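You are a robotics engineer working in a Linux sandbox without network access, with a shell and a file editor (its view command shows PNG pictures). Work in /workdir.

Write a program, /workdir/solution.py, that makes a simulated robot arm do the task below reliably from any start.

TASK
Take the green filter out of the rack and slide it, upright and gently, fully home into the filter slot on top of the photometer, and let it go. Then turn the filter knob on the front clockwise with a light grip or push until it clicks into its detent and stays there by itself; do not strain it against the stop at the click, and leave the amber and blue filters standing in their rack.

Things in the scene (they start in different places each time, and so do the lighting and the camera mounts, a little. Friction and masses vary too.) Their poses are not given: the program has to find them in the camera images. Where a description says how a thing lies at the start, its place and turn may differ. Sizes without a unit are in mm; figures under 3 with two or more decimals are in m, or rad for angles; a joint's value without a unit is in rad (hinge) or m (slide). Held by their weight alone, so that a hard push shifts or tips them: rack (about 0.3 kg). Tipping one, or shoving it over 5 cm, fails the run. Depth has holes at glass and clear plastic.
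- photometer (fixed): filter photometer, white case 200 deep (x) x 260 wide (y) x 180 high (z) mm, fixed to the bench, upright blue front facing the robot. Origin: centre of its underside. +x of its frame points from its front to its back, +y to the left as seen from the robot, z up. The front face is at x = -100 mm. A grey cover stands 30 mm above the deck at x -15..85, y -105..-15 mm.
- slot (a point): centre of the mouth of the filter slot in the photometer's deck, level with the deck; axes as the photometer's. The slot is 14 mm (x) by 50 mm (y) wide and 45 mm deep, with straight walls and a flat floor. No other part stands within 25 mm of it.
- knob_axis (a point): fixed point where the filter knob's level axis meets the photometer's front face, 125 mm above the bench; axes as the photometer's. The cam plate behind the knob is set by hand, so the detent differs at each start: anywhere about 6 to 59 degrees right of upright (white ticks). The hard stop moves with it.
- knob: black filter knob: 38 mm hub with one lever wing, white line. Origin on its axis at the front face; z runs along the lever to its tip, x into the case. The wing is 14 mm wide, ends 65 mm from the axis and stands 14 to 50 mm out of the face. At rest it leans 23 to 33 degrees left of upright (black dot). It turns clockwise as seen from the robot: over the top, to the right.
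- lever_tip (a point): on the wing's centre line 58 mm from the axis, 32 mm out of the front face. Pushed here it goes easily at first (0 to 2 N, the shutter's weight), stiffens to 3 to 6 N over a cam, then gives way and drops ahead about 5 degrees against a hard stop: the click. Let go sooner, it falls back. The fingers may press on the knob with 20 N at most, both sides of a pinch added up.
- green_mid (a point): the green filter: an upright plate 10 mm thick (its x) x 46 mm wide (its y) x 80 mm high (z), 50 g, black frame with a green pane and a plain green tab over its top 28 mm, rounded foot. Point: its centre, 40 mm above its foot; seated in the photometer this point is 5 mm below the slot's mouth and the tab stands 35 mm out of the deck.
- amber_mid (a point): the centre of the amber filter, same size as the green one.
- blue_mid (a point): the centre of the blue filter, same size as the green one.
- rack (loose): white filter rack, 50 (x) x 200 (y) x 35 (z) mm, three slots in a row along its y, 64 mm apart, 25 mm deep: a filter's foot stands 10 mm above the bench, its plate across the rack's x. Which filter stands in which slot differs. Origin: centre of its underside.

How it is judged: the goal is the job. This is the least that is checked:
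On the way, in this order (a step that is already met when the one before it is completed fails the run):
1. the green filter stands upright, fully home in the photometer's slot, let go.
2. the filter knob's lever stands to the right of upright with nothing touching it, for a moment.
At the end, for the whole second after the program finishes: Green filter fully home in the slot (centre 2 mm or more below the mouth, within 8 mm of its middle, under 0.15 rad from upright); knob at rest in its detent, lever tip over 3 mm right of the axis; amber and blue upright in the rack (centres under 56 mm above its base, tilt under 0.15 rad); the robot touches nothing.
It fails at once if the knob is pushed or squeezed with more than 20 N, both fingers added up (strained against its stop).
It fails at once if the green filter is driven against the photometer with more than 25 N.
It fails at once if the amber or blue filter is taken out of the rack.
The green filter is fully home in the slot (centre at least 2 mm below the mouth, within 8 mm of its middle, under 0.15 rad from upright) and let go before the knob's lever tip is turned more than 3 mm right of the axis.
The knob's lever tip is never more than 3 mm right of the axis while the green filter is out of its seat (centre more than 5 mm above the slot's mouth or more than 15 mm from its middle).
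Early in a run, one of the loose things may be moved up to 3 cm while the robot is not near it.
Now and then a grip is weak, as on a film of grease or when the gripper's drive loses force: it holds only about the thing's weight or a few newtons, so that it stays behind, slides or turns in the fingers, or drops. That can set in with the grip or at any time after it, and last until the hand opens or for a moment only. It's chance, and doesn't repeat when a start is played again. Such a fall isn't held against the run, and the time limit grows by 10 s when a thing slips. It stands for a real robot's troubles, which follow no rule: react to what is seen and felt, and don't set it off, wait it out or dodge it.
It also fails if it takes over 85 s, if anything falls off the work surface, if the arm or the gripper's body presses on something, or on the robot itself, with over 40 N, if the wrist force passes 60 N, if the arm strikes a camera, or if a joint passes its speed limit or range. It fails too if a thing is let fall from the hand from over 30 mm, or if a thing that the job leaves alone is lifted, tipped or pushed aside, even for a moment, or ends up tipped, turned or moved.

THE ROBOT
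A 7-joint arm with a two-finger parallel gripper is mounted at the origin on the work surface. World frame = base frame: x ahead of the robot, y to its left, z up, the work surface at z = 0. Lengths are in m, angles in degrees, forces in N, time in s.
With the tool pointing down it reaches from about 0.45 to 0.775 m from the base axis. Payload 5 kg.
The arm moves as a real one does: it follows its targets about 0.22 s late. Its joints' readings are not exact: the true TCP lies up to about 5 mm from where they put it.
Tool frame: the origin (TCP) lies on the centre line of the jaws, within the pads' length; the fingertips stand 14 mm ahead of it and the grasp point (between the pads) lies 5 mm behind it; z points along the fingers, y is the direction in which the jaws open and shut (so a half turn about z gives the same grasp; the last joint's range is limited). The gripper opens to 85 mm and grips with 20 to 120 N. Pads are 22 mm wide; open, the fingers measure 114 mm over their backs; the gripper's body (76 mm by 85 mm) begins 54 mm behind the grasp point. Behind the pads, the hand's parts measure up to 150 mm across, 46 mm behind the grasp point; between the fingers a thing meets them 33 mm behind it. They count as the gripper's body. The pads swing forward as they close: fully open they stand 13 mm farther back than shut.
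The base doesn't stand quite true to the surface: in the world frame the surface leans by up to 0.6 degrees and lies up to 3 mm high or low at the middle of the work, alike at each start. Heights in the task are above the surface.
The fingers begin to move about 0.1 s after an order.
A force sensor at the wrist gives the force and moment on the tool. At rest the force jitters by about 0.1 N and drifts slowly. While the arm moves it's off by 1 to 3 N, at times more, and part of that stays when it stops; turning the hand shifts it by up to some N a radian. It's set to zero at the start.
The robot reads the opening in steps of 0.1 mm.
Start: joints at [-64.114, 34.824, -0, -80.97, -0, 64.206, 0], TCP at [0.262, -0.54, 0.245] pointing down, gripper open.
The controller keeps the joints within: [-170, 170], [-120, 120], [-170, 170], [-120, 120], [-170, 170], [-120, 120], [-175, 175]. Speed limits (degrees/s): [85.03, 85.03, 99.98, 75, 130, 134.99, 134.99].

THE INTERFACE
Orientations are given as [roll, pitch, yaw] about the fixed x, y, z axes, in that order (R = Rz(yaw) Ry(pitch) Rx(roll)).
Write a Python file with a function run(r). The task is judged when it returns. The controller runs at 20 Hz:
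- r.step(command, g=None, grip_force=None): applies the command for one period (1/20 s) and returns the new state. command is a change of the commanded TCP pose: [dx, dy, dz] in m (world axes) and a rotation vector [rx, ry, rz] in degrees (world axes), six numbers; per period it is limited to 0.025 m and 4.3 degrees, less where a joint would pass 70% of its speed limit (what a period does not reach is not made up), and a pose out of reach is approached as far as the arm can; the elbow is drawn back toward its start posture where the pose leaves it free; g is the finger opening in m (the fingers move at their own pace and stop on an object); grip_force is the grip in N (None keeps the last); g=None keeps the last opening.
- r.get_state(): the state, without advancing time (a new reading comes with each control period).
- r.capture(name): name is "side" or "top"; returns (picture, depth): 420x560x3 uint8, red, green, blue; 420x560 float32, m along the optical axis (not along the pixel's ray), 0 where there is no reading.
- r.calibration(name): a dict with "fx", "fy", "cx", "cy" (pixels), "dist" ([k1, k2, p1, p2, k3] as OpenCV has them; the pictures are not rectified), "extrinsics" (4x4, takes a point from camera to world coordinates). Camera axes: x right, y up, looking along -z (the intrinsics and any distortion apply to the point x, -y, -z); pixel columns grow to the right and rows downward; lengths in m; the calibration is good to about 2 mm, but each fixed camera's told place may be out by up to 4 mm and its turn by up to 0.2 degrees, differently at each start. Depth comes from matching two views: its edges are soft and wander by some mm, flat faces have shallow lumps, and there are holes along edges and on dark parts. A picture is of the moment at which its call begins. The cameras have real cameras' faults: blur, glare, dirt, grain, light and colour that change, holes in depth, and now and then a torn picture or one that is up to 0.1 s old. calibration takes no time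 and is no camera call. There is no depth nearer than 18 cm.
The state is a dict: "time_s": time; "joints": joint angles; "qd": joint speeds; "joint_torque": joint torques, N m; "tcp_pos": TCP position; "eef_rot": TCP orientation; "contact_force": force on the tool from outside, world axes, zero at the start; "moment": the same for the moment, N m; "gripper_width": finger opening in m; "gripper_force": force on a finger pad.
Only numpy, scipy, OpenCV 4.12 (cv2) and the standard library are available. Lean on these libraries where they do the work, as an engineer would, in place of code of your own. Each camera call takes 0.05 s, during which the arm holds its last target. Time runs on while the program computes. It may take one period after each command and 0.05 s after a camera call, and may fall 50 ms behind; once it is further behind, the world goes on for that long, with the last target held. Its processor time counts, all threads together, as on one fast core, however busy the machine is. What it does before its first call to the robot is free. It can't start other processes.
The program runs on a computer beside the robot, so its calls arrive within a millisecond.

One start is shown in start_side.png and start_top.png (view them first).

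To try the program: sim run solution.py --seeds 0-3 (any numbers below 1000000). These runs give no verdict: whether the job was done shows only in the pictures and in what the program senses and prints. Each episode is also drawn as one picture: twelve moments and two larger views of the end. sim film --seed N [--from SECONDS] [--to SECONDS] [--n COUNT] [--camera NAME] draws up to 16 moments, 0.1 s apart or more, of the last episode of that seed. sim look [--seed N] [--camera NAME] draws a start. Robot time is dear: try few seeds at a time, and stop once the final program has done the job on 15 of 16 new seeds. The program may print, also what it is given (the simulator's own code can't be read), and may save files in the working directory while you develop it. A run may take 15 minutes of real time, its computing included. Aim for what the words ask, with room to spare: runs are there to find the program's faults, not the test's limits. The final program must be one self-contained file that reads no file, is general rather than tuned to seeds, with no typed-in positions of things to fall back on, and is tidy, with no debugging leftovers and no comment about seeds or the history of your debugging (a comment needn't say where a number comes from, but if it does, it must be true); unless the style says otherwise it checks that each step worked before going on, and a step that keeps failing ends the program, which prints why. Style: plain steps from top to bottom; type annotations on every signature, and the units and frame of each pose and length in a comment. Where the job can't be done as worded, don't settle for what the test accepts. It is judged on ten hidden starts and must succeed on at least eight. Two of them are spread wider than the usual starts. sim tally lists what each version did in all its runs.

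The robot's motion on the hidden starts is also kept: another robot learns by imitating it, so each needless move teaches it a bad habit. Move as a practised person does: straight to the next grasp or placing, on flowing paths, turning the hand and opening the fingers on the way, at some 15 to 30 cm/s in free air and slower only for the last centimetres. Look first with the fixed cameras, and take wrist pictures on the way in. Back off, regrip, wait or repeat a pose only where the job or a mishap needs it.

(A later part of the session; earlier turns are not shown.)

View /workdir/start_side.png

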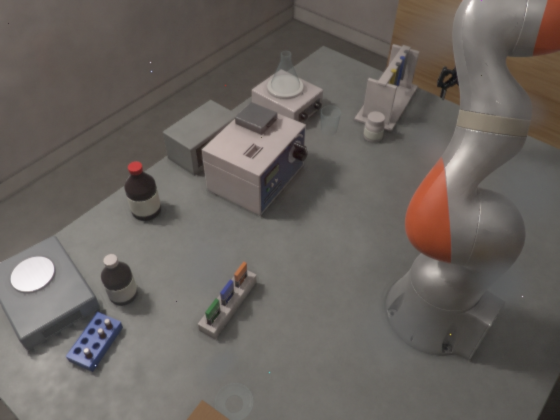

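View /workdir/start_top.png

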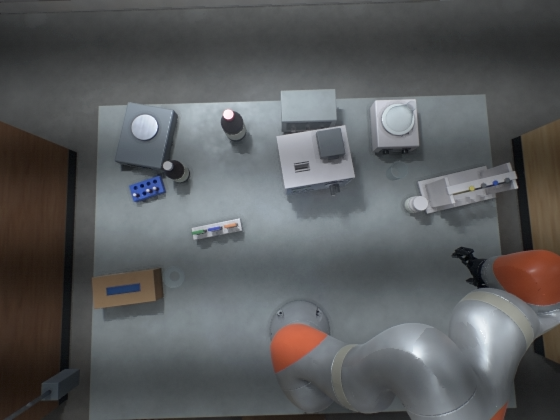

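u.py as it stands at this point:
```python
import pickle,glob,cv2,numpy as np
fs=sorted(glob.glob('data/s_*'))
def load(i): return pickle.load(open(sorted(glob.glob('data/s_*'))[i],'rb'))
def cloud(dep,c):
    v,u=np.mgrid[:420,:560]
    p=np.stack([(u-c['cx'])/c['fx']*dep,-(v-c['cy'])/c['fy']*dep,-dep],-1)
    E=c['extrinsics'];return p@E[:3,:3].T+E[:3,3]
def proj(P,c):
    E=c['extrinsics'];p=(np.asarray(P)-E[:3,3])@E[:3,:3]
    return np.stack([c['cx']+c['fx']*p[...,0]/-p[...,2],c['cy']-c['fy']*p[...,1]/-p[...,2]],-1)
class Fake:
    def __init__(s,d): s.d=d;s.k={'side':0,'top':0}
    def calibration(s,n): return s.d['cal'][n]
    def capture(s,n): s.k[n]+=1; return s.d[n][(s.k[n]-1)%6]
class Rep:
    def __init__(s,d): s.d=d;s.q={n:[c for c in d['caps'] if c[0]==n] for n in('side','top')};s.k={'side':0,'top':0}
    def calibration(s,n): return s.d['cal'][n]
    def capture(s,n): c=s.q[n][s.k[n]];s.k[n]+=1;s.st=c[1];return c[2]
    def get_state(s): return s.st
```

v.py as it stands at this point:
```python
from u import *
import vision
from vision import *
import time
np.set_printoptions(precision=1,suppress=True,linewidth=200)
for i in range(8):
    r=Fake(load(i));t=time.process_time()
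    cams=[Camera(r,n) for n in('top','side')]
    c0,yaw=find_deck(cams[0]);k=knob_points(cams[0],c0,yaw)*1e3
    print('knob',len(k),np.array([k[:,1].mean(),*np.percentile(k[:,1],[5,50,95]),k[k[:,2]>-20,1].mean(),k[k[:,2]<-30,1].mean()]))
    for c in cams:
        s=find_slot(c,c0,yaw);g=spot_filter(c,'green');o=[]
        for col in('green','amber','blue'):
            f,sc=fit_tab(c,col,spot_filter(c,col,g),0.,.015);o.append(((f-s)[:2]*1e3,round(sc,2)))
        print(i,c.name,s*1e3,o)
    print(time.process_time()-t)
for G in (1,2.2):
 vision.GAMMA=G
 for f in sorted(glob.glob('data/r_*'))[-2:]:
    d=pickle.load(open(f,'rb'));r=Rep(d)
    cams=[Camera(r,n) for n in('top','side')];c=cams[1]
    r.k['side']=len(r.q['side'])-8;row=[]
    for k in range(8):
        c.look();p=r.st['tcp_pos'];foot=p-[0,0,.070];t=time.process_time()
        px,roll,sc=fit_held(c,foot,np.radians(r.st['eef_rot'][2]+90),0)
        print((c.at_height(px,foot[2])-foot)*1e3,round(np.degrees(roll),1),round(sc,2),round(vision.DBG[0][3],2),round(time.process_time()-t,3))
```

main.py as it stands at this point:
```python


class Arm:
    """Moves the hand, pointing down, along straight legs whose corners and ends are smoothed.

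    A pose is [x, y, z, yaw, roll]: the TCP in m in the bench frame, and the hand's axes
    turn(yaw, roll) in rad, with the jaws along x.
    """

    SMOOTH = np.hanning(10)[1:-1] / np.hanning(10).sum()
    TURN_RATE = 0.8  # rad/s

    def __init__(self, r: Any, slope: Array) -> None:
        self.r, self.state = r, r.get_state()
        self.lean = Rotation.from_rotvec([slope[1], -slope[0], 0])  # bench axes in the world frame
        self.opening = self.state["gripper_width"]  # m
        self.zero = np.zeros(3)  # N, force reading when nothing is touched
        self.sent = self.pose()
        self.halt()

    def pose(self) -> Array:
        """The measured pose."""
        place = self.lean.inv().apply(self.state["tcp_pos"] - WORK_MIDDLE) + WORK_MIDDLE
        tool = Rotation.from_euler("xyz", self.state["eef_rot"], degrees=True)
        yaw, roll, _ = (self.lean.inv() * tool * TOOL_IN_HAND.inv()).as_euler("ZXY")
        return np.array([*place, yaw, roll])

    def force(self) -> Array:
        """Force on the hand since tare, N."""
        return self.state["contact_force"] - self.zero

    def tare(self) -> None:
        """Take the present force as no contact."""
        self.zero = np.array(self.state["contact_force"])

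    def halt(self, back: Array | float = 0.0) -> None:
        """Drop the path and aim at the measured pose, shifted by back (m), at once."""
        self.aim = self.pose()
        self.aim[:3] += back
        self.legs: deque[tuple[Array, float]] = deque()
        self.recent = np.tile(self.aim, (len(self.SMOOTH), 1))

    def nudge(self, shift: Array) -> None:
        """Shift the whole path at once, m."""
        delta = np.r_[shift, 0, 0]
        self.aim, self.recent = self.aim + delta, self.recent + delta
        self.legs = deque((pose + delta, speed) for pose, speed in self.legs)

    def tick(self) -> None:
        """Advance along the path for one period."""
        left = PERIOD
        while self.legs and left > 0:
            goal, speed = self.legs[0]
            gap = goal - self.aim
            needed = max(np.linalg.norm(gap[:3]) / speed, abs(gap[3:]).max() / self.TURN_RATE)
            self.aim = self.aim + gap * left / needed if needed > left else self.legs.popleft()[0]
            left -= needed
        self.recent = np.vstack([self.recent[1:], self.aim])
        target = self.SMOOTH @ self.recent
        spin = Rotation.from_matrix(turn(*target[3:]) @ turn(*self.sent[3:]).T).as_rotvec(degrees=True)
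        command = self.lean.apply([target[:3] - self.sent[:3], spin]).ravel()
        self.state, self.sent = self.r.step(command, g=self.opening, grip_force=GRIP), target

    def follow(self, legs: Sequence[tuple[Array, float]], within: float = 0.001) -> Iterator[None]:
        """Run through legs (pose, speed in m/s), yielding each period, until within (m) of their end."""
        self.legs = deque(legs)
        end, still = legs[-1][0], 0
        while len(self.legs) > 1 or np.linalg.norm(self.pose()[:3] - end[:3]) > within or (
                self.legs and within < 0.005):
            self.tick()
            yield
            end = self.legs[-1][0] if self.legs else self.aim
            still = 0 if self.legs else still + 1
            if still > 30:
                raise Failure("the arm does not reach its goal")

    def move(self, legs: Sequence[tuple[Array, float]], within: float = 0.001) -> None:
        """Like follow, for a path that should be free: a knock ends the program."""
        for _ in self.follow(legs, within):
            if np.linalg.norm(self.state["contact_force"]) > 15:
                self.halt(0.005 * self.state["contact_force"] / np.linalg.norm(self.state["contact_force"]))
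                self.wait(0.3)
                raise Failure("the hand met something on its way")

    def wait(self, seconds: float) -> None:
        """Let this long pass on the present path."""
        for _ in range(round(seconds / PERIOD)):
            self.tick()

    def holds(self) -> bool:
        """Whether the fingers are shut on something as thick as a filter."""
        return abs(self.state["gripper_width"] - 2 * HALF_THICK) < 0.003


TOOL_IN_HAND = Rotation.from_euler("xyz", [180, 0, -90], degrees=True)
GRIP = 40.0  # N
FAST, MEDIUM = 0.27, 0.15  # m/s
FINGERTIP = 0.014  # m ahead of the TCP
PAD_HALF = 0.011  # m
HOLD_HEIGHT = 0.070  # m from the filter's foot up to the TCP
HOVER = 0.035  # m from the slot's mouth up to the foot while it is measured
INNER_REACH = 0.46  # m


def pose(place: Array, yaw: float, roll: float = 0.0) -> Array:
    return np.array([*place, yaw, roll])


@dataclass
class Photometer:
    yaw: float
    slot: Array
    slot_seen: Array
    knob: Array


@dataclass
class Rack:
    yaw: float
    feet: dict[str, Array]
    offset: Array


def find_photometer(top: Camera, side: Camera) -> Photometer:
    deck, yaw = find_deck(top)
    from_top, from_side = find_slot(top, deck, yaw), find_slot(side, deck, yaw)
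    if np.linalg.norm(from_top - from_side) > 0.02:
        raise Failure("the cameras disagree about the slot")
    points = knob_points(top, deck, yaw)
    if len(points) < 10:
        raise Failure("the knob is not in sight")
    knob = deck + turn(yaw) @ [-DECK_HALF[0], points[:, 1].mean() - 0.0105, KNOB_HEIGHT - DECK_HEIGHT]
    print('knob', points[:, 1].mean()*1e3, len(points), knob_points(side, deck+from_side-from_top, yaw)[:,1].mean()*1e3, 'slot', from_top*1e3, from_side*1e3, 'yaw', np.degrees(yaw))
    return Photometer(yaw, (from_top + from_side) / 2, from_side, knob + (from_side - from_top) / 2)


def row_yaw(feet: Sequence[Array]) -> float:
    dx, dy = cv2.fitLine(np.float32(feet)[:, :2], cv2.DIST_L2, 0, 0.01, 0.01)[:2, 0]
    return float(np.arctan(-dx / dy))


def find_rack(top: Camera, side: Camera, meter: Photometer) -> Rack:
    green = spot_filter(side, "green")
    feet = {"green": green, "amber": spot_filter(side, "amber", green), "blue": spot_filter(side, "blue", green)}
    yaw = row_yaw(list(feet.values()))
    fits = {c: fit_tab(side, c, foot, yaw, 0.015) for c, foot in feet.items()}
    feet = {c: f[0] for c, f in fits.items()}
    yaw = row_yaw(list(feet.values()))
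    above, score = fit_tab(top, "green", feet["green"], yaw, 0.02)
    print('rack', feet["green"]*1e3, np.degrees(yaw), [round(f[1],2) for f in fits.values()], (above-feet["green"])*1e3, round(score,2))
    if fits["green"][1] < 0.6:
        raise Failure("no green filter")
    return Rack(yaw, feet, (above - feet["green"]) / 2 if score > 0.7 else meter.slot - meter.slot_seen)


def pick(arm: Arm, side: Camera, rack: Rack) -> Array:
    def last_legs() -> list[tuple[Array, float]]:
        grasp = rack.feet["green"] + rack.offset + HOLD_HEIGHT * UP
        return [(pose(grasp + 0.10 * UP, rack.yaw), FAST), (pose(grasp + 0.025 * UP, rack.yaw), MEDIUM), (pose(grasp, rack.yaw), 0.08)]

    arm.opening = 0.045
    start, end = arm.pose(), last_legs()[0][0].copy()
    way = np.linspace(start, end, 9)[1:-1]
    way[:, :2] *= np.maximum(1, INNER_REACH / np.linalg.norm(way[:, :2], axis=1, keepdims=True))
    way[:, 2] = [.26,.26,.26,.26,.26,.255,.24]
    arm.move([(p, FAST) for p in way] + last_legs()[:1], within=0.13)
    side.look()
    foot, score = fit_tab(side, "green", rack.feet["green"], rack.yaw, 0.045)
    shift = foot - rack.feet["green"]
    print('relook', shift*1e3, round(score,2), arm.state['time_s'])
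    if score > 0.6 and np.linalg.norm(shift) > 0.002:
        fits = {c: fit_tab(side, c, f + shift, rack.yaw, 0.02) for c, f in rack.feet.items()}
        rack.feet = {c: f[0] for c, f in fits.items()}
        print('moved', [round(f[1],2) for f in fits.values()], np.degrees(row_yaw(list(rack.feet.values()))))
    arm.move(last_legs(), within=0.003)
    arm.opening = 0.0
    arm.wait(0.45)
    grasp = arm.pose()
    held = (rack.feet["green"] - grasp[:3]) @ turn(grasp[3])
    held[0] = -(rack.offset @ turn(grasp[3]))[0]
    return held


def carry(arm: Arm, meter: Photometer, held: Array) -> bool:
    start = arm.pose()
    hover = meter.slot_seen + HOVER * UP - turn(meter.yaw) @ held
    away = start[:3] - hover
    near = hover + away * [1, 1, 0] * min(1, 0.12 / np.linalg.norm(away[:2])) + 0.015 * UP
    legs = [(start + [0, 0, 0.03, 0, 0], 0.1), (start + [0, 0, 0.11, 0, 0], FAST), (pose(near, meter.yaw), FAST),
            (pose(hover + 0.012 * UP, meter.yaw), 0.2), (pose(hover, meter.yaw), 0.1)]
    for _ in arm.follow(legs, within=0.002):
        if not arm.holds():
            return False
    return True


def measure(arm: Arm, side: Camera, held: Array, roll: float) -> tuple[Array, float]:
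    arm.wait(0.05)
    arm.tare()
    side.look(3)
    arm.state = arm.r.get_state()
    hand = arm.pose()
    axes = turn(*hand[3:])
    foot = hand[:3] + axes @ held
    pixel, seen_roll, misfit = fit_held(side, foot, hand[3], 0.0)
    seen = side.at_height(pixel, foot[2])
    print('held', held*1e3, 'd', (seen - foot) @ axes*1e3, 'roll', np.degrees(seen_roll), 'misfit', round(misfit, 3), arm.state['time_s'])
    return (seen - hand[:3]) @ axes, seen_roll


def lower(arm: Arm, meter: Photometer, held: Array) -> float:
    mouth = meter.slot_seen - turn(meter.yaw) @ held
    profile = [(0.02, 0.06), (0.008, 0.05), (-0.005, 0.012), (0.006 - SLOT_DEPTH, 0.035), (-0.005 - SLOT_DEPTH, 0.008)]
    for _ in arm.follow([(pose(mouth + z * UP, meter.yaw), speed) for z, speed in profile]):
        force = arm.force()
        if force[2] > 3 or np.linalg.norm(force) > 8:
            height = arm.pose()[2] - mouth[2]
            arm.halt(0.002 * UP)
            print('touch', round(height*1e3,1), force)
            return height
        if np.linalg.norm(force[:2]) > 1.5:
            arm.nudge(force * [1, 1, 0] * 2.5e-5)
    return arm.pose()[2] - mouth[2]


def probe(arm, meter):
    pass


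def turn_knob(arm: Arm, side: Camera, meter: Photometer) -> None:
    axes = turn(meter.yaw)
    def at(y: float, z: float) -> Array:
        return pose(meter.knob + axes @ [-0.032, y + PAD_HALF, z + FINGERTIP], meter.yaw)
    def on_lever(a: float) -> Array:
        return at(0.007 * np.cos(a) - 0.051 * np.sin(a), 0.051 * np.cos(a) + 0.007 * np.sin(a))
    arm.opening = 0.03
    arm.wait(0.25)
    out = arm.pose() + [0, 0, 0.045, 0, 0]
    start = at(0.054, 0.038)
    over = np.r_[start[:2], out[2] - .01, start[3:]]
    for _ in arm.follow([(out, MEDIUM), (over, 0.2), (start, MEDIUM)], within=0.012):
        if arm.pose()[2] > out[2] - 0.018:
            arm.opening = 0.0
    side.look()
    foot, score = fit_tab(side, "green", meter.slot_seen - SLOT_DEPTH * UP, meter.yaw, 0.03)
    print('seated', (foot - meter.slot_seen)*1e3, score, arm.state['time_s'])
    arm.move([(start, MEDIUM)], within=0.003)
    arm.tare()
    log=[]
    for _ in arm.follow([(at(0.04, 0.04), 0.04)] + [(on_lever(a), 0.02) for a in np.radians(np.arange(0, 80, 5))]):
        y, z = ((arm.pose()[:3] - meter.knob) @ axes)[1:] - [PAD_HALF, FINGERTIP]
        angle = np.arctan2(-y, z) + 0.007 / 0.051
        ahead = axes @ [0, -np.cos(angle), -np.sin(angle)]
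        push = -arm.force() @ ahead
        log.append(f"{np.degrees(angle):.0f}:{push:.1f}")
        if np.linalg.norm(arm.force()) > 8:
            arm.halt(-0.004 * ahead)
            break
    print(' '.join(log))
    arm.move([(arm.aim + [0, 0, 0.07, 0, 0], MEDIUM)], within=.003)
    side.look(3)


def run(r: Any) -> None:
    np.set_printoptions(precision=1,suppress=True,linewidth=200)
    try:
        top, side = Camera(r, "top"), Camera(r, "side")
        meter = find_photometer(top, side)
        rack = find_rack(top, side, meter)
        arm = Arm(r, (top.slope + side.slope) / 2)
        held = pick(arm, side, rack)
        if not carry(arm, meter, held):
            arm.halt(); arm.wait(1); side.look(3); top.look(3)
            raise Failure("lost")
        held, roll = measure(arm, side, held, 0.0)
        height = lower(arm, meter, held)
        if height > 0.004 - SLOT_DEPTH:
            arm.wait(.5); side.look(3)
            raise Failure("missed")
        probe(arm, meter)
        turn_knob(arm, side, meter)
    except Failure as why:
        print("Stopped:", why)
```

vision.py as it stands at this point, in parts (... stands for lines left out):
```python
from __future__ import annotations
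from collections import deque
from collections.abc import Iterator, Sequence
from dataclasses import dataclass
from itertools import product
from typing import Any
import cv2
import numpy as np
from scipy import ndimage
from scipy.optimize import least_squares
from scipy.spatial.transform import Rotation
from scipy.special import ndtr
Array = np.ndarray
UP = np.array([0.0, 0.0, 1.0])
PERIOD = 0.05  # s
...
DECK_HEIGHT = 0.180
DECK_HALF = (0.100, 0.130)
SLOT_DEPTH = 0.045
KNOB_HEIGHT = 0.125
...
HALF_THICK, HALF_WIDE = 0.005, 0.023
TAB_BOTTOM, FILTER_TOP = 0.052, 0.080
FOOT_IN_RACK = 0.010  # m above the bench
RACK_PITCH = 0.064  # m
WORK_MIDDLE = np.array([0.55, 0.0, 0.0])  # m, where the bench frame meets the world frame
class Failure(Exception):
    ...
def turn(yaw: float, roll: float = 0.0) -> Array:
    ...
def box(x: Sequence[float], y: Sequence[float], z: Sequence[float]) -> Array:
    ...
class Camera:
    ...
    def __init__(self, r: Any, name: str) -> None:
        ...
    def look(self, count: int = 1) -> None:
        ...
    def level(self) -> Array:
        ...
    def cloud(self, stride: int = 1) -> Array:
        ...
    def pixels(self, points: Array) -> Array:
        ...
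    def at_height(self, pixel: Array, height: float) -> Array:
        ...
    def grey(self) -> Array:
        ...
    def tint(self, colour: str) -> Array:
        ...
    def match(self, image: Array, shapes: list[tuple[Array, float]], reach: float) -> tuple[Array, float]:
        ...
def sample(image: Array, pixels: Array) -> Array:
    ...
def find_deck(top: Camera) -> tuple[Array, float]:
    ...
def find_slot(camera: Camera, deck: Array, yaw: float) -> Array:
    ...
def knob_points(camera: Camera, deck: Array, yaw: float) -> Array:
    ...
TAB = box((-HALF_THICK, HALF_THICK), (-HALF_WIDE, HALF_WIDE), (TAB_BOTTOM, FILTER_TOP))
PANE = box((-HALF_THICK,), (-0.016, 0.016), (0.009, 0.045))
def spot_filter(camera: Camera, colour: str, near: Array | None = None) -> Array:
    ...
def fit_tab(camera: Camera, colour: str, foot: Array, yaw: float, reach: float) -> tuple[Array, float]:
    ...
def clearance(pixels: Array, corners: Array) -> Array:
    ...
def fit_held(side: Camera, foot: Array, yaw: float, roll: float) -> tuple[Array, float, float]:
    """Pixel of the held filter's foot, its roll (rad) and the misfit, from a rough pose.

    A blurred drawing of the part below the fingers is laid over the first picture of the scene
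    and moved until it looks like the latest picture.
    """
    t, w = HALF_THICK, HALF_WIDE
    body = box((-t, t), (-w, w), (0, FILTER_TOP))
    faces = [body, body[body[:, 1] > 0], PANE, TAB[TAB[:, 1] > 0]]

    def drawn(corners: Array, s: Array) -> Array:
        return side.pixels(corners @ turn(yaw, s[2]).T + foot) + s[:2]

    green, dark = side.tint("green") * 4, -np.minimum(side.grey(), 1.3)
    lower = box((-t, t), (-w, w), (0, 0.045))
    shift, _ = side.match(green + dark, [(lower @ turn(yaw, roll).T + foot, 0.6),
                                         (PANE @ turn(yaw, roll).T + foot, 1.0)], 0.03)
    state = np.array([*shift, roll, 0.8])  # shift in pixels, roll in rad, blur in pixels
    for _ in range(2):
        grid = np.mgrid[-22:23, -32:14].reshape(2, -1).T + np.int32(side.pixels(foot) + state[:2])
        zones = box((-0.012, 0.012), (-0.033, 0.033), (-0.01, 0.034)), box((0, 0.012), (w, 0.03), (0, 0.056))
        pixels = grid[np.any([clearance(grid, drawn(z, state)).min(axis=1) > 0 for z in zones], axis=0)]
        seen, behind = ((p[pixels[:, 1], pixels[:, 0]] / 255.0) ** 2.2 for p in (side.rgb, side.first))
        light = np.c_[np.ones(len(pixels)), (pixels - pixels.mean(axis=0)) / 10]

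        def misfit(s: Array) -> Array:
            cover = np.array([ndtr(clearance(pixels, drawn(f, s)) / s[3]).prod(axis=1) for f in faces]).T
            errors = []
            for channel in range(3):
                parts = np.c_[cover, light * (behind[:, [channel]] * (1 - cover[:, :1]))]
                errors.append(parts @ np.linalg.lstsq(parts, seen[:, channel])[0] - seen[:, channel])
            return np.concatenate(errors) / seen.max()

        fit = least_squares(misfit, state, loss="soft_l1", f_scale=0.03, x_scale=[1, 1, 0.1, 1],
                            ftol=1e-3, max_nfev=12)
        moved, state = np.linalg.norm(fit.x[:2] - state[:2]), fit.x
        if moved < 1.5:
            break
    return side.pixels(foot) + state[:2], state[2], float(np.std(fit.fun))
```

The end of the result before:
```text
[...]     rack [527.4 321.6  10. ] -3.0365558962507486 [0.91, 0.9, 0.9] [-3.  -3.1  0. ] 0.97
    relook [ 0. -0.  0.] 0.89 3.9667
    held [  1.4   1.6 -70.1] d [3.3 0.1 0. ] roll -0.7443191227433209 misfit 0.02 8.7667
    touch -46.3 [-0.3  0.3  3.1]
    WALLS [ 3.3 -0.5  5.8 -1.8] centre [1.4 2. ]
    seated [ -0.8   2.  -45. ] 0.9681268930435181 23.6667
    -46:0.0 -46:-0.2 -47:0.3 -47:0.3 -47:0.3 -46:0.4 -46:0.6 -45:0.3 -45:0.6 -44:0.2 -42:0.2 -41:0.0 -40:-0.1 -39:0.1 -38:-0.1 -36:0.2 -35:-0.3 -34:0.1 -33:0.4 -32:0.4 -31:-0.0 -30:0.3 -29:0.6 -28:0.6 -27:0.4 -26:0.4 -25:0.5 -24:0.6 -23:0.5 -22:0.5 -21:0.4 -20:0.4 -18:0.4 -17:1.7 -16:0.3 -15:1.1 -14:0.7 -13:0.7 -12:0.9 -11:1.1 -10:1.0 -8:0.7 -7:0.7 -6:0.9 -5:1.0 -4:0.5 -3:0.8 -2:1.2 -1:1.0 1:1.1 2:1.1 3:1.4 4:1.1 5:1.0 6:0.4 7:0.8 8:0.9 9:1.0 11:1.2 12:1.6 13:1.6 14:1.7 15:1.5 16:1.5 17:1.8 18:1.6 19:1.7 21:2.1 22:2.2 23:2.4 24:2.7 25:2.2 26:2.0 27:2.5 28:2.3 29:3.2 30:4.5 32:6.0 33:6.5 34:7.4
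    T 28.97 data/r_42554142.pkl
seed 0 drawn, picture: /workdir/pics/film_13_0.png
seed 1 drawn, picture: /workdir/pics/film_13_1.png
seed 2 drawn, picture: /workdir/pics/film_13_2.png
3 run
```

```bash
cd /workdir; cat > v.py <<'E'
from u import *
import os
np.set_printoptions(precision=2,suppress=True,linewidth=200)
for f in sorted(glob.glob('data/r_*'),key=os.path.getmtime)[-3:]:
    d=pickle.load(open(f,'rb'));L=d['log'];print(f)
    k=next(i for i,l in enumerate(L) if l[2]['time_s']>10 and l[2]['contact_force'][2]>2.3)
    for i in list(range(k-6,k+5))+list(range(len(L)-32,len(L)-12)):
        s=L[i][2];print(round(s['time_s'],2),s['tcp_pos']*1e3,s['contact_force'],s['moment'],round(s['gripper_force'],1))
E
python3 v.py; sim film --seed 1 --from 22 --to 27 --n 6 --camera side
```

```text
data/r_25805666.pkl
11.87 [653.89 -24.29 207.95] [ 0.17 -0.2  -0.68] [ 0.   -0.02  0.  ] 40.5
11.92 [653.89 -24.29 207.53] [ 0.81 -0.1  -0.59] [-0.   -0.03 -0.  ] 40.5
11.97 [653.89 -24.28 207.13] [ 0.59  0.05 -0.84] [ 0.   -0.02 -0.  ] 40.5
12.02 [653.89 -24.28 206.72] [ 0.57 -0.23 -0.96] [-0.01 -0.02 -0.  ] 40.5
12.07 [653.89 -24.27 206.32] [ 0.69 -0.28 -0.82] [-0.   -0.02 -0.  ] 40.5
12.12 [653.89 -24.27 205.92] [ 0.61 -0.04 -0.34] [ 0.01 -0.02 -0.  ] 40.6
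12.17 [653.96 -24.23 205.72] [-1.51  0.73 11.4 ] [ 0.11  0.51 -0.01] 42.3
12.22 [654.04 -24.21 205.64] [-3.3   1.06 19.31] [ 0.14  0.97 -0.01] 43.5
12.27 [654.05 -24.2  205.69] [-3.04  0.46 14.8 ] [ 0.07  0.91 -0.01] 43.0
12.32 [654.   -24.24 205.9 ] [ 0.23 -0.15  0.25] [-0.07  0.04 -0.  ] 40.7
12.37 [653.95 -24.25 206.21] [ 0.42  0.11 -0.79] [ 0.01 -0.01 -0.  ] 40.5
25.22 [ 564.38 -146.42  188.93] [-0.5  1.1  1.9] [ 0.25  0.18 -0.01] 0.9
25.27 [ 564.47 -147.4   188.8 ] [-0.62  0.83  1.81] [ 0.24  0.18 -0.01] 0.9
25.32 [ 564.56 -148.39  188.64] [-0.77  1.18  2.12] [ 0.23  0.19 -0.01] 0.9
25.37 [ 564.66 -149.38  188.47] [-0.74  1.13  2.33] [ 0.21  0.18 -0.01] 0.9
25.42 [ 564.75 -150.35  188.28] [-0.5   1.35  2.52] [ 0.21  0.2  -0.  ] 1.0
25.47 [ 564.84 -151.33  188.07] [-0.64  1.34  2.78] [ 0.24  0.23 -0.01] 1.1
25.52 [ 564.93 -152.28  187.84] [-0.96  1.43  3.18] [ 0.29  0.26 -0.01] 1.4
25.57 [ 565.01 -153.22  187.59] [-1.09  1.68  3.59] [ 0.38  0.31 -0.01] 1.7
25.62 [ 565.1  -154.15  187.33] [-1.19  2.23  4.47] [ 0.47  0.35 -0.02] 2.1
25.67 [ 565.2  -155.07  187.06] [-1.67  2.87  5.37] [ 0.57  0.38 -0.01] 2.5
25.72 [ 565.29 -155.98  186.76] [-2.14  3.54  6.01] [ 0.65  0.41 -0.02] 2.8
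25.77 [ 565.38 -156.89  186.45] [-1.81  3.55  6.92] [ 0.69  0.44 -0.02] 3.0
25.82 [ 565.46 -157.82  186.12] [-2.25  3.24  6.8 ] [ 0.64  0.47 -0.02] 3.1
25.87 [ 565.47 -158.3   185.97] [-1.06  0.21  3.79] [ 0.23  0.26 -0.01] 1.8
25.92 [ 565.4  -157.45  186.42] [-0.11  3.92  1.88] [ 0.87  0.08 -0.  ] 2.4
25.97 [ 565.29 -156.08  187.25] [ 0.55  5.62 -1.84] [ 1.2  -0.08 -0.  ] 2.0
26.02 [ 565.14 -154.99  188.51] [-0.18  4.56 -1.97] [0.95 0.05 0.  ] 1.6
26.07 [ 565.04 -154.36  190.54] [-0.15  2.77 -1.52] [0.63 0.05 0.  ] 1.1
26.12 [ 565.   -154.01  193.55] [ 0.35  1.36 -1.6 ] [ 0.38  0.02 -0.  ] 0.7
26.17 [ 564.99 -153.81  197.64] [ 0.36  0.13 -1.46] [ 0.02 -0.02 -0.  ] 0.0
data/r_31721498.pkl
11.65 [660.84 -70.82 208.32] [-0.18 -0.22 -0.47] [-0.01 -0.01 -0.  ] 43.4
11.7 [660.84 -70.82 207.88] [-0.39 -0.26 -0.57] [-0.   -0.01 -0.  ] 43.4
11.75 [660.84 -70.82 207.45] [-0.14  0.01 -0.49] [-0.01 -0.01 -0.  ] 43.4
11.8 [660.84 -70.81 207.04] [-0.34 -0.12 -0.61] [-0.   -0.01 -0.  ] 43.4
11.85 [660.84 -70.81 206.63] [-0.41 -0.35 -0.23] [-0.01 -0.01 -0.  ] 43.4
11.9 [660.84 -70.8  206.22] [-0.35 -0.06 -0.11] [-0.   -0.01 -0.  ] 43.4
11.95 [660.93 -70.77 206.03] [-1.8   0.39 11.3 ] [ 0.12  0.43 -0.  ] 45.1
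12.0 [661.01 -70.77 205.94] [-3.1   0.4  18.69] [ 0.16  0.86 -0.01] 46.2
12.05 [661.02 -70.76 205.99] [-3.25  0.36 14.5 ] [ 0.11  0.84 -0.  ] 45.6
12.1 [660.97 -70.78 206.2 ] [-0.32 -0.32  0.27] [-0.07  0.05 -0.01] 43.4
12.15 [660.91 -70.79 206.51] [-0.26 -0.19 -0.73] [-0.   -0.01 -0.  ] 43.3
25.0 [ 544.4  -158.96  188.84] [0.1  1.11 1.28] [ 0.24 -0.   -0.  ] 0.6
25.05 [ 544.31 -159.95  188.76] [-0.29  1.27  1.41] [ 0.26 -0.   -0.01] 0.7
25.1 [ 544.22 -160.93  188.66] [0.2  1.34 1.61] [ 0.26 -0.01 -0.  ] 0.7
25.15 [ 544.13 -161.92  188.54] [0.07 1.35 1.66] [ 0.24 -0.01 -0.  ] 0.7
25.2 [ 544.03 -162.91  188.39] [-0.05  1.29  1.76] [ 0.23 -0.01 -0.01] 0.7
25.25 [ 543.95 -163.89  188.23] [-0.15  1.48  1.93] [ 0.24 -0.01 -0.01] 0.7
25.3 [ 543.86 -164.86  188.06] [-0.05  1.74  2.29] [ 0.3  -0.01 -0.01] 0.9
25.35 [ 543.77 -165.82  187.87] [-0.31  1.96  2.75] [ 0.4   0.01 -0.01] 1.2
25.4 [ 543.68 -166.75  187.67] [-0.55  2.57  3.91] [ 0.51  0.05 -0.01] 1.6
25.45 [ 543.6  -167.68  187.46] [-0.65  3.1   4.89] [ 0.65  0.1  -0.02] 2.1
25.5 [ 543.51 -168.59  187.23] [-0.94  3.88  5.76] [ 0.79  0.15 -0.02] 2.5
25.55 [ 543.43 -169.51  186.98] [-0.98  4.31  6.68] [ 0.9   0.2  -0.02] 3.0
25.6 [ 543.36 -170.43  186.72] [-1.14  4.93  8.14] [ 0.96  0.22 -0.03] 3.3
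25.65 [ 543.3  -170.88  186.61] [-0.36  1.58  4.76] [ 0.51  0.03 -0.01] 2.2
25.7 [ 543.41 -170.04  187.02] [1.94 4.14 0.34] [ 0.97 -0.37  0.  ] 2.4
25.75 [ 543.54 -168.7   187.75] [ 1.51  4.65 -3.21] [ 0.97 -0.34 -0.  ] 1.9
25.8 [ 543.54 -167.65  188.95] [ 0.03  3.56 -2.81] [ 0.72 -0.11 -0.01] 1.4
25.85 [ 543.56 -167.    190.94] [ 0.39  2.65 -2.34] [ 0.5  -0.06 -0.01] 1.0
25.9 [ 543.6  -166.6   193.93] [ 0.    2.07 -2.25] [ 0.34 -0.04 -0.01] 0.7
25.95 [ 543.65 -166.38  197.99] [ 0.09  1.16 -0.91] [ 0.12 -0.01  0.  ] 0.2
data/r_42554142.pkl
27.22 [ 521.72 -100.99  188.28] [0.15 1.17 1.47] [ 0.25 -0.02 -0.  ] 0.8
27.27 [ 521.61 -101.95  188.05] [-0.12  1.18  1.91] [ 0.26 -0.02  0.  ] 0.8
27.32 [ 521.49 -102.9   187.8 ] [-0.02  1.25  2.16] [ 0.28 -0.01 -0.  ] 0.9
27.37 [ 521.38 -103.85  187.53] [-0.59  1.61  2.22] [ 0.26 -0.02 -0.  ] 0.9
27.42 [ 521.26 -104.8   187.24] [-0.5   1.03  2.2 ] [ 0.26 -0.02  0.01] 0.9
27.47 [ 521.15 -105.75  186.93] [-0.08  0.63  2.27] [ 0.25 -0.02  0.01] 0.9
27.52 [ 521.03 -106.68  186.6 ] [0.07 1.1  2.45] [ 0.25 -0.02  0.  ] 1.0
27.57 [ 520.92 -107.61  186.26] [-0.01  0.76  2.63] [0.28 0.   0.  ] 1.1
27.62 [ 520.82 -108.52  185.91] [-0.42  1.28  3.52] [ 0.35  0.02 -0.  ] 1.4
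27.67 [ 520.71 -109.42  185.54] [-0.2   1.91  4.9 ] [ 0.43  0.06 -0.01] 1.8
27.72 [ 520.61 -110.3   185.17] [-0.44  2.78  6.28] [ 0.52  0.1  -0.01] 2.3
27.27 [ 521.61 -101.95  188.05] [-0.12  1.18  1.91] [ 0.26 -0.02  0.  ] 0.8
27.32 [ 521.49 -102.9   187.8 ] [-0.02  1.25  2.16] [ 0.28 -0.01 -0.  ] 0.9
27.37 [ 521.38 -103.85  187.53] [-0.59  1.61  2.22] [ 0.26 -0.02 -0.  ] 0.9
27.42 [ 521.26 -104.8   187.24] [-0.5   1.03  2.2 ] [ 0.26 -0.02  0.01] 0.9
27.47 [ 521.15 -105.75  186.93] [-0.08  0.63  2.27] [ 0.25 -0.02  0.01] 0.9
27.52 [ 521.03 -106.68  186.6 ] [0.07 1.1  2.45] [ 0.25 -0.02  0.  ] 1.0
27.57 [ 520.92 -107.61  186.26] [-0.01  0.76  2.63] [0.28 0.   0.  ] 1.1
27.62 [ 520.82 -108.52  185.91] [-0.42  1.28  3.52] [ 0.35  0.02 -0.  ] 1.4
27.67 [ 520.71 -109.42  185.54] [-0.2   1.91  4.9 ] [ 0.43  0.06 -0.01] 1.8
27.72 [ 520.61 -110.3   185.17] [-0.44  2.78  6.28] [ 0.52  0.1  -0.01] 2.3
27.77 [ 520.52 -111.17  184.78] [-0.76  2.84  7.09] [ 0.6   0.15 -0.  ] 2.8
27.82 [ 520.42 -112.04  184.37] [-0.85  3.08  8.35] [ 0.66  0.2  -0.01] 3.2
27.87 [ 520.33 -112.91  183.95] [-1.14  3.27  9.12] [ 0.67  0.21 -0.01] 3.5
27.92 [ 520.25 -113.34  183.76] [-0.48  0.29  4.95] [0.29 0.01 0.  ] 2.1
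27.97 [ 520.37 -112.55  184.3 ] [1.93 4.35 0.98] [ 0.99 -0.38  0.01] 2.4
28.02 [ 520.52 -111.29  185.25] [ 1.69  5.24 -2.37] [ 1.14 -0.33  0.  ] 2.0
28.07 [ 520.55 -110.34  186.64] [ 0.59  3.36 -2.02] [ 0.8  -0.13 -0.01] 1.4
28.12 [ 520.58 -109.76  188.75] [ 0.05  2.1  -1.65] [ 0.51 -0.07 -0.  ] 0.9
28.17 [ 520.61 -109.41  191.82] [-0.12  1.25 -1.71] [ 0.32 -0.04  0.  ] 0.6
28.22 [ 520.64 -109.21  195.93] [ 0.15  0.15 -1.25] [ 0.23 -0.03  0.01] 0.4
picture: /workdir/pics/part_0_1.png
```

View /workdir/pics/part_0_1.png

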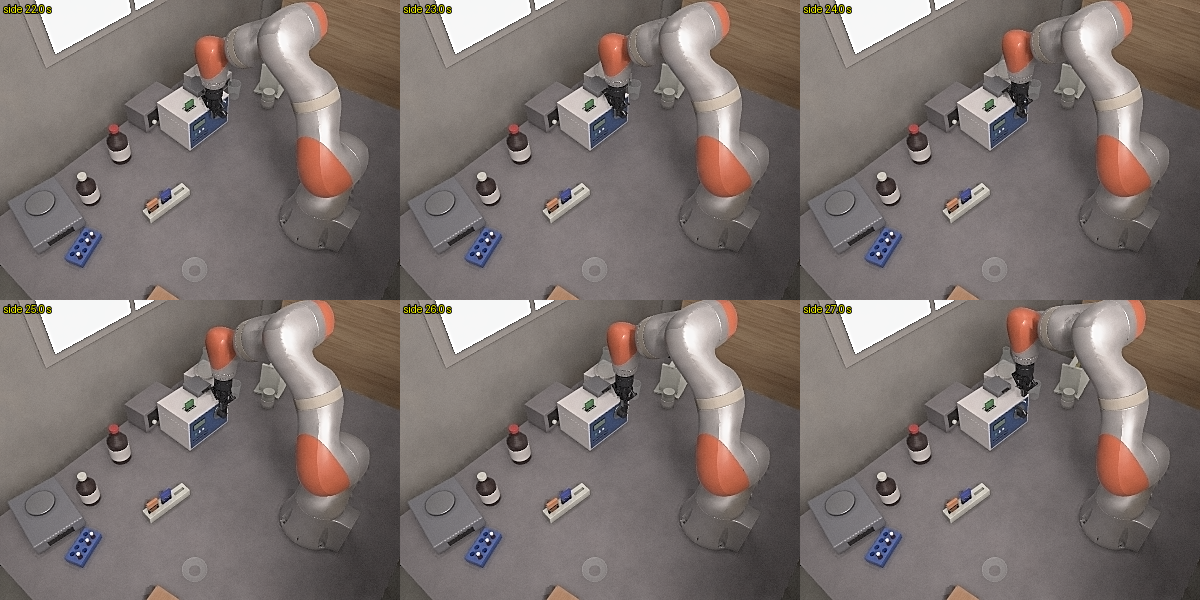

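```bash
cd /workdir; python3 - <<'E'
s=open('main.py').read()
s=s.replace("profile = [(0.02, 0.06), (0.008, 0.05), (-0.005, 0.012), (0.006 - SLOT_DEPTH, 0.035), (-0.005 - SLOT_DEPTH, 0.008)]",
"profile = [(0.013, 0.06), (0.005, 0.012), (-0.004, 0.008), (0.008 - SLOT_DEPTH, 0.035), (0.004 - SLOT_DEPTH, 0.009), (-0.005 - SLOT_DEPTH, 0.005)]")
s=s.replace("arm.halt(0.002 * UP)","arm.halt((0.008 if height > 0.005 - SLOT_DEPTH else 0.0015) * UP)")
s=s.replace("GRIP = 40.0","GRIP = 30.0")
s=s.replace("        left = PERIOD\n","        left = PERIOD * self.pace\n").replace("        self.legs: deque","        self.pace = 1.0\n        self.legs: deque")
s=s.replace('''{push:.1f}")
        if np.linalg.norm(arm.force()) > 8:''','''{push:.1f}/{arm.force()@np.cross(axes[:,0],ahead):.1f}" if push>1.5 or arm.pace<1 else '')
        if push > 2.2: arm.pace = 0.5
        along = np.cross(axes[:, 0], ahead)
        if push > 1.0:
            arm.nudge(along * (arm.force() @ along) * 4e-5)
        if np.linalg.norm(arm.force()) > 11:''').replace("' '.join(log)","' '.join(filter(None,log))")
open('main.py','w').write(s)
s=open('vision.py').read()
s=s.replace("(-w, w), (0, FILTER_TOP))","(-w, w), (0.0008, FILTER_TOP))")
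open('vision.py','w').write(s)
E
cat vision.py main.py probe_hook.py rec.py > dev.py; sim run dev.py --seeds 3-6
```

```text
seed 3: ran (32.65 s, 0.4 s of it while the program computed)
  peaks (forces smoothed over 0.04 s; joint_speed as a share of its limit): {'wrist_N': 19.9, 'joint_speed': 0.44}
  printed:
    knob -52.9664906287892 49 -43.30171480794614 slot [508.3 -98.8 180. ] [507.2 -97.3 180. ] yaw 1.5079176563640733
    rack [449.9 381.6  10. ] -5.487767568839166 [0.9, 0.9, 0.89] [-2.2  7.   0. ] 0.96
    relook [-0.   0.9  0. ] 0.9 4.3
    held [  1.4  -3.4 -70.1] d [-0.6  0.8 -0. ] roll -1.0706935407825071 misfit 0.03 9.6
    touch -46.8 [-0.5  1.6  7.1]
    WALLS [ 3.8 -0.1  0.2 -3.8] centre [ 1.8 -1.8]
    seated [ -0.2   2.6 -45. ] 0.9252431988716125 23.75
    -29:2.7/-1.3 -28:0.1/-0.3 -27:0.3/-0.5 -26:0.3/-0.9 -25:0.6/-1.0 -24:0.2/-1.1 -23:0.1/-1.0 -22:0.3/-1.1 -21:0.2/-1.3 -21:0.2/-0.7 -20:0.4/-1.0 -19:0.3/-0.7 -19:0.2/-0.8 -18:-0.0/-0.8 -18:0.5/-0.9 -17:0.3/-1.1 -17:-0.1/-0.9 -16:0.1/-0.9 -15:0.4/-0.4 -15:0.6/-0.1 -14:0.3/0.1 -14:0.9/0.4 -13:0.9/0.3 -13:0.7/0.3 -12:0.7/0.4 -11:0.7/0.5 -11:0.8/0.5 -10:0.5/0.3 -10:0.8/0.5 -9:0.9/0.5 -9:0.6/0.5 -8:0.5/0.2 -7:0.5/0.7 -7:0.7/0.5 -6:0.5/0.6 -6:0.4/0.6 -5:0.5/0.7 -5:0.3/0.6 -4:0.4/0.6 -4:0.3/0.6 -3:0.5/0.5 -2:0.7/0.8 -2:0.5/0.8 -1:0.4/1.0 -1:0.8/1.0 -0:0.7/1.1 0:0.8/0.8 1:0.9/1.1 1:0.9/1.3 2:1.0/1.4 3:1.0/1.5 3:0.7/1.4 4:0.5/1.2 4:0.4/1.1 5:0.6/1.1 5:0.7/1.0 6:0.4/1.0 6:0.7/1.2 7:0.5/0.9 8:0.5/1.0 8:0.7/0.9 9:0.6/1.0 9:0.8/1.0 10:0.7/1.0 10:0.5/1.0 11:0.9/1.1 11:1.0/0.9 12:1.0/1.1 12:1.3/1.5 13:1.3/1.4 14:1.3/1.3 14:1.2/1.3 15:1.1/1.2 15:1.6/0.8 16:1.4/0.4 16:1.5/-0.1 17:1.4/-0.2 17:1.6/-0.1 18:1.2/-0.1 19:1.4/0.1 19:1.7/0.4 20:1.8/0.4 20:2.1/0.7 21:2.2/0.9 21:2.8/0.7 22:2.9/0.5 22:3.0/0.5 23:3.8/0.2 24:4.1/0.3 24:4.3/0.4 25:4.3/0.3 25:4.8/0.3 26:4.9/0.4 26:5.2/0.2 27:5.3/0.1 27:5.4/0.2 28:5.2/0.4 29:4.7/0.4 29:4.4/0.5 30:3.7/0.6 30:3.2/0.8 31:2.4/0.9 31:1.5/1.0 32:0.5/0.2 33:0.0/-0.3 33:-0.2/-0.3 34:-0.2/-0.4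 34:-0.1/-0.4 35:-0.4/-0.3 36:-0.4/0.2 36:-0.6/-0.1 37:-0.2/-0.3 37:-0.1/-0.3 38:0.1/-0.2 38:0.0/-0.2 39:0.2/-0.1 40:0.1/-0.3 40:4.9/-0.5 40:10.1/-1.8 41:15.2/-2.9
    Stopped: the hand met something on its way
    T 31.35 data/r_316279481.pkl
seed 4: ran (28.46 s, 0.41 s of it while the program computed)
  peaks (forces smoothed over 0.04 s; joint_speed as a share of its limit): {'wrist_N': 14.91, 'joint_speed': 0.46}
  printed:
    knob -48.08190333203091 49 -45.736432970076486 slot [ 657.9 -118.8  180. ] [ 662.  -115.4  180. ] yaw -0.5294902485579558
    rack [524.8 245.3  10. ] 6.984959122171125 [0.89, 0.77, 0.83] [-1.  -3.1  0. ] 0.95
    relook [-0.  1.  0.] 0.85 3.8083
    held [  0.7   1.5 -70.1] d [-0.9  3.3 -0. ] roll 2.0894503379217837 misfit 0.074 8.7583
    touch -44.3 [-1.1  1.2  7.1]
    WALLS [ 2.6 -1.3  4.1 -0.1] centre [0.7 2. ]
    seated [ -1.7  -1.4 -45. ] 0.9537857174873352 22.8083
    -21:2.2/-1.0 3:2.2/-1.6 4:3.1/-2.5 5:4.1/-3.5 6:4.5/-4.0 7:5.6/-4.4 8:6.1/-4.3 9:6.4/-4.0 10:5.7/-3.4 11:5.2/-2.8 12:3.6/-1.3 13:2.3/-1.3 13:1.3/-0.3 14:-0.2/-0.0 15:-0.2/-0.3 15:-0.2/0.0 16:-0.0/0.0 16:-0.1/0.1 17:0.0/-0.0 18:0.1/-0.2 18:-0.2/-0.2 19:0.0/-0.4 19:1.4/0.0 20:5.1/-0.8 20:8.3/-1.4 20:11.9/-2.3
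    Stopped: the hand met something on its way
    T 27.16 data/r_308682526.pkl
seed 5: ran (30.46 s, 0.41 s of it while the program computed)
  peaks (forces smoothed over 0.04 s; joint_speed as a share of its limit): {'wrist_N': 16.51, 'joint_speed': 0.46}
  printed:
    knob -48.74441452645753 53 -49.862828515942034 slot [ 500.  -149.4  180. ] [ 500.8 -146.   180. ] yaw -5.004496262736019
    rack [396.1 251.5  10. ] 1.9437533766922115 [0.87, 0.88, 0.9] [0.  2.9 0. ] 0.97
    relook [-0.5  0.6  0. ] 0.86 3.8
    held [ -0.1  -1.5 -70.1] d [-3.4  6.8 -0. ] roll -1.6595324821434427 misfit 0.062 8.85
    touch -44.7 [-1.4  1.2  9.2]
    WALLS [ 1.  -3.   1.2 -3. ] centre [-1.  -0.9]
    seated [ -1.8   1.3 -45. ] 0.9573857188224792 23.3583
    7:1.8/-1.4 8:1.6/-1.6 9:1.8/-1.3 11:1.7/-1.6 12:1.7/-1.5 13:1.9/-1.6 14:1.6/-1.6 15:1.6/-1.7 16:1.7/-1.7 17:2.0/-1.8 18:2.1/-1.7 19:2.5/-1.9 20:2.4/-2.0 22:2.3/-1.7 23:1.9/-1.8 24:2.3/-2.1 25:2.3/-2.6 26:3.3/-2.6 27:3.2/-2.9 27:4.1/-2.6 28:4.9/-2.2 29:4.8/-2.2 29:5.2/-1.7 30:5.6/-1.4 31:5.9/-1.2 31:5.8/-0.7 32:6.0/-0.9 32:5.8/-0.5 33:5.7/-0.5 33:5.2/-0.4 34:4.8/-0.6 34:4.3/-1.0 35:3.9/-1.2 36:2.9/-1.7 36:2.1/-1.7 37:0.7/-0.9 37:0.2/-0.2 38:0.4/-0.4 38:0.3/-0.1 39:0.2/-0.2 39:0.5/-0.4 40:0.4/-0.5 40:0.3/-0.5 41:0.4/-0.6 42:0.7/-0.6 42:0.5/-0.6 43:0.4/-0.3 43:2.0/-0.5 44:7.0/-1.4 44:12.1/-3.0
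    Stopped: the hand met something on its way
    T 29.16 data/r_313966149.pkl
seed 6: ran (29.32 s, 0.42 s of it while the program computed)
  peaks (forces smoothed over 0.04 s; joint_speed as a share of its limit): {'wrist_N': 15.76, 'joint_speed': 0.37}
  printed:
    knob -50.73996616506764 56 -39.888009655170166 slot [ 566.1 -123.7  180. ] [ 569.1 -123.9  180. ] yaw -4.268352183939957
    rack [588.5 126.5  10. ] 13.501983691851967 [0.82, 0.69, 0.88] [-4.1  2.9  0. ] 0.93
    relook [-0.6  0.7  0. ] 0.8 3.3833
    held [  1.6  -1.9 -70.1] d [ 1.4  3.9 -0. ] roll 0.989934745848008 misfit 0.032 7.8833
    touch -45.5 [-1.2  0.2  8.2]
    WALLS [ 3.4 -0.3  2.4 -1.8] centre [1.5 0.3]
    seated [ -1.2   0.4 -45. ] 0.9699142575263977 22.2833
    5:1.6/0.1 6:1.7/0.0 7:1.7/0.4 9:1.5/0.3 10:1.6/0.6 12:2.0/0.5 13:1.6/0.5 17:1.6/0.6 18:1.9/0.6 19:2.0/0.5 20:1.9/0.2 22:2.0/0.1 23:1.8/0.5 24:1.9/0.1 25:2.3/0.1 26:2.2/0.3 27:2.8/0.3 28:3.2/0.6 29:4.1/0.4 30:4.4/0.2 31:5.1/0.4 32:5.5/0.3 33:5.6/0.6 34:5.4/0.4 34:5.4/0.5 35:4.9/0.8 36:4.6/0.9 36:3.7/1.1 37:2.7/1.0 38:2.3/0.5 38:1.2/-0.2 39:0.5/-0.4 39:0.5/-0.3 40:0.4/-0.3 41:0.4/-0.6 41:0.5/-0.6 42:0.4/-0.4 42:0.6/-0.5 43:0.5/-0.6 43:0.7/-0.5 44:0.6/-0.7 45:0.5/-0.6 45:0.5/-0.2 46:0.5/-0.4 46:6.3/-0.8 47:11.5/-1.9
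    Stopped: the hand met something on its way
    T 27.93 data/r_304820488.pkl
seed 3 drawn, picture: /workdir/pics/film_17_3.png
seed 4 drawn, picture: /workdir/pics/film_17_4.png
seed 5 drawn, picture: /workdir/pics/film_17_5.png
seed 6 drawn, picture: /workdir/pics/film_17_6.png
4 run
```

```bash
cd /workdir; cat vision.py main.py > sol.py; cat > v.py <<'E'
from u import *
import os,sol,v2
from sol import *
np.set_printoptions(precision=1,suppress=True,linewidth=200)
T={'25805666':(.8,-.6,-44.6),'31721498':(-.3,.5,-43.5),'42554142':(1.4,0.2,-46.3),'316279481':(1.8,-1.8,-46.8),'308682526':(.7,2,-44.3),'313966149':(-1,-.9,-44.7),'304820488':(1.5,.3,-45.5)}
ims=[];ends=[]
for k,(cx,cy,tz) in T.items():
    d=pickle.load(open(f'data/r_{k}.pkl','rb'));r=Rep(d);L=d['log']
    top,side=Camera(r,'top'),Camera(r,'side');deck,yaw=find_deck(top);slot=find_slot(side,deck,yaw)
    arm=Arm(r,(top.slope+side.slope)/2)
    r.k['side']=4;side.look(3);arm.state=r.st;hand=arm.pose();t0=r.st['time_s']
    i0=next(i for i,l in enumerate(L) if l[2]['time_s']>t0)
    i1=next(i for i,l in enumerate(L) if i>i0 and l[2]['contact_force'][2]>2.3 and l[2]['tcp_pos'][2]<.22)
    F=np.array([l[2]['contact_force'] for l in L[i0:i1]])-L[i0][2]['contact_force']
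    arm.state=L[i1][2];low=arm.pose();arm.state=L[i0+22][2];mid=arm.pose()
    R=turn(yaw);true_foot=slot+(hand[:3]-(low[:3]+R@[cx/1e3,cy/1e3,0]))-[0,0,.045]
    foot=hand[:3]-[0,0,.07]
    px,roll,mis=fit_held(side,foot,hand[3],0.)
    o=[(side.at_height(px,z)-true_foot)@R*1e3 for z in(foot[2],true_foot[2])]
    s,e,im=v2.fit(side,side.first,foot,hand[3],px-side.pixels(foot),2.2,[0,1,3]);ims.append(im)
    o+=[(side.at_height(side.pixels(foot)+s[:2],z)-true_foot)@R*1e3 for z in(foot[2],true_foot[2])]
    print(k,*o,round(np.degrees(roll),1),round(mis,3),'maxF',abs(F).max(0),'nudged',(low-mid)[:2]*1e3,'slope',np.degrees(top.slope).round(2).tolist(),np.degrees(side.slope).round(2).tolist())
cv2.imwrite('data/o.png',cv2.resize(np.hstack(ims).astype(np.uint8),None,fx=6,fy=6,interpolation=0))
E
OMP_NUM_THREADS=1 python3 v.py
```

View /workdir/data/o.png

```text
25805666 [0.1 0.3 0.6] [ 0.5 -0.2  0. ] [ 0.6 -0.6  0.6] [ 1.  -1.1 -0. ] 0.5 0.039 maxF [0.6 0.7 0.9] nudged [0.1 0.1] slope [0.23, 0.43] [0.12, 0.44]
31721498 [-1.   1.2  1.5] [ 0.3  0.  -0. ] [-0.3  0.6  1.5] [ 1.  -0.6 -0. ] 0.1 0.031 maxF [0.6 0.6 0.7] nudged [0.1 0. ] slope [0.13, 0.59] [0.02, 0.45]
42554142 [ -97.6 -118.6  -17.5] [-112.3 -106.5   -0. ] [ -96.9 -118.8  -17.5] [-111.6 -106.7   -0. ] -0.8 0.02 maxF [2.6 2.2 3. ] nudged [-112.3 -106.2] slope [0.4, 0.35] [0.37, 0.41]
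316279481 [ 1.8 -2.3 -1.7] [ 0.7 -0.7 -0. ] [ 2.4 -2.6 -1.7] [ 1.3 -1.  -0. ] -1.0 0.03 maxF [1.  3.8 1.7] nudged [ 0.2 -0.5] slope [0.26, 0.22] [0.3, 0.14]
308682526 [0.6 2.  0.8] [ 1.3  1.3 -0. ] [1.1 0.7 0.8] [ 1.7 -0.  -0. ] 2.0 0.074 maxF [0.5 1.4 1. ] nudged [0. 0.] slope [0.12, 0.34] [0.12, 0.48]
313966149 [-1.1 -0.8  0.4] [-0.8 -1.2  0. ] [-0.7 -0.6  0.4] [-0.4 -1.   0. ] -1.6 0.062 maxF [0.8 0.5 0.6] nudged [ 0.1 -0. ] slope [0.2, 0.4] [0.35, 0.41]
304820488 [ 1.4  0.4 -0.4] [1.1 0.7 0. ] [ 1.9 -0.8 -0.4] [ 1.6 -0.5  0. ] 1.0 0.032 maxF [0.7 0.6 0.5] nudged [ 0. -0.] slope [0.27, 0.16] [0.33, 0.35]
```

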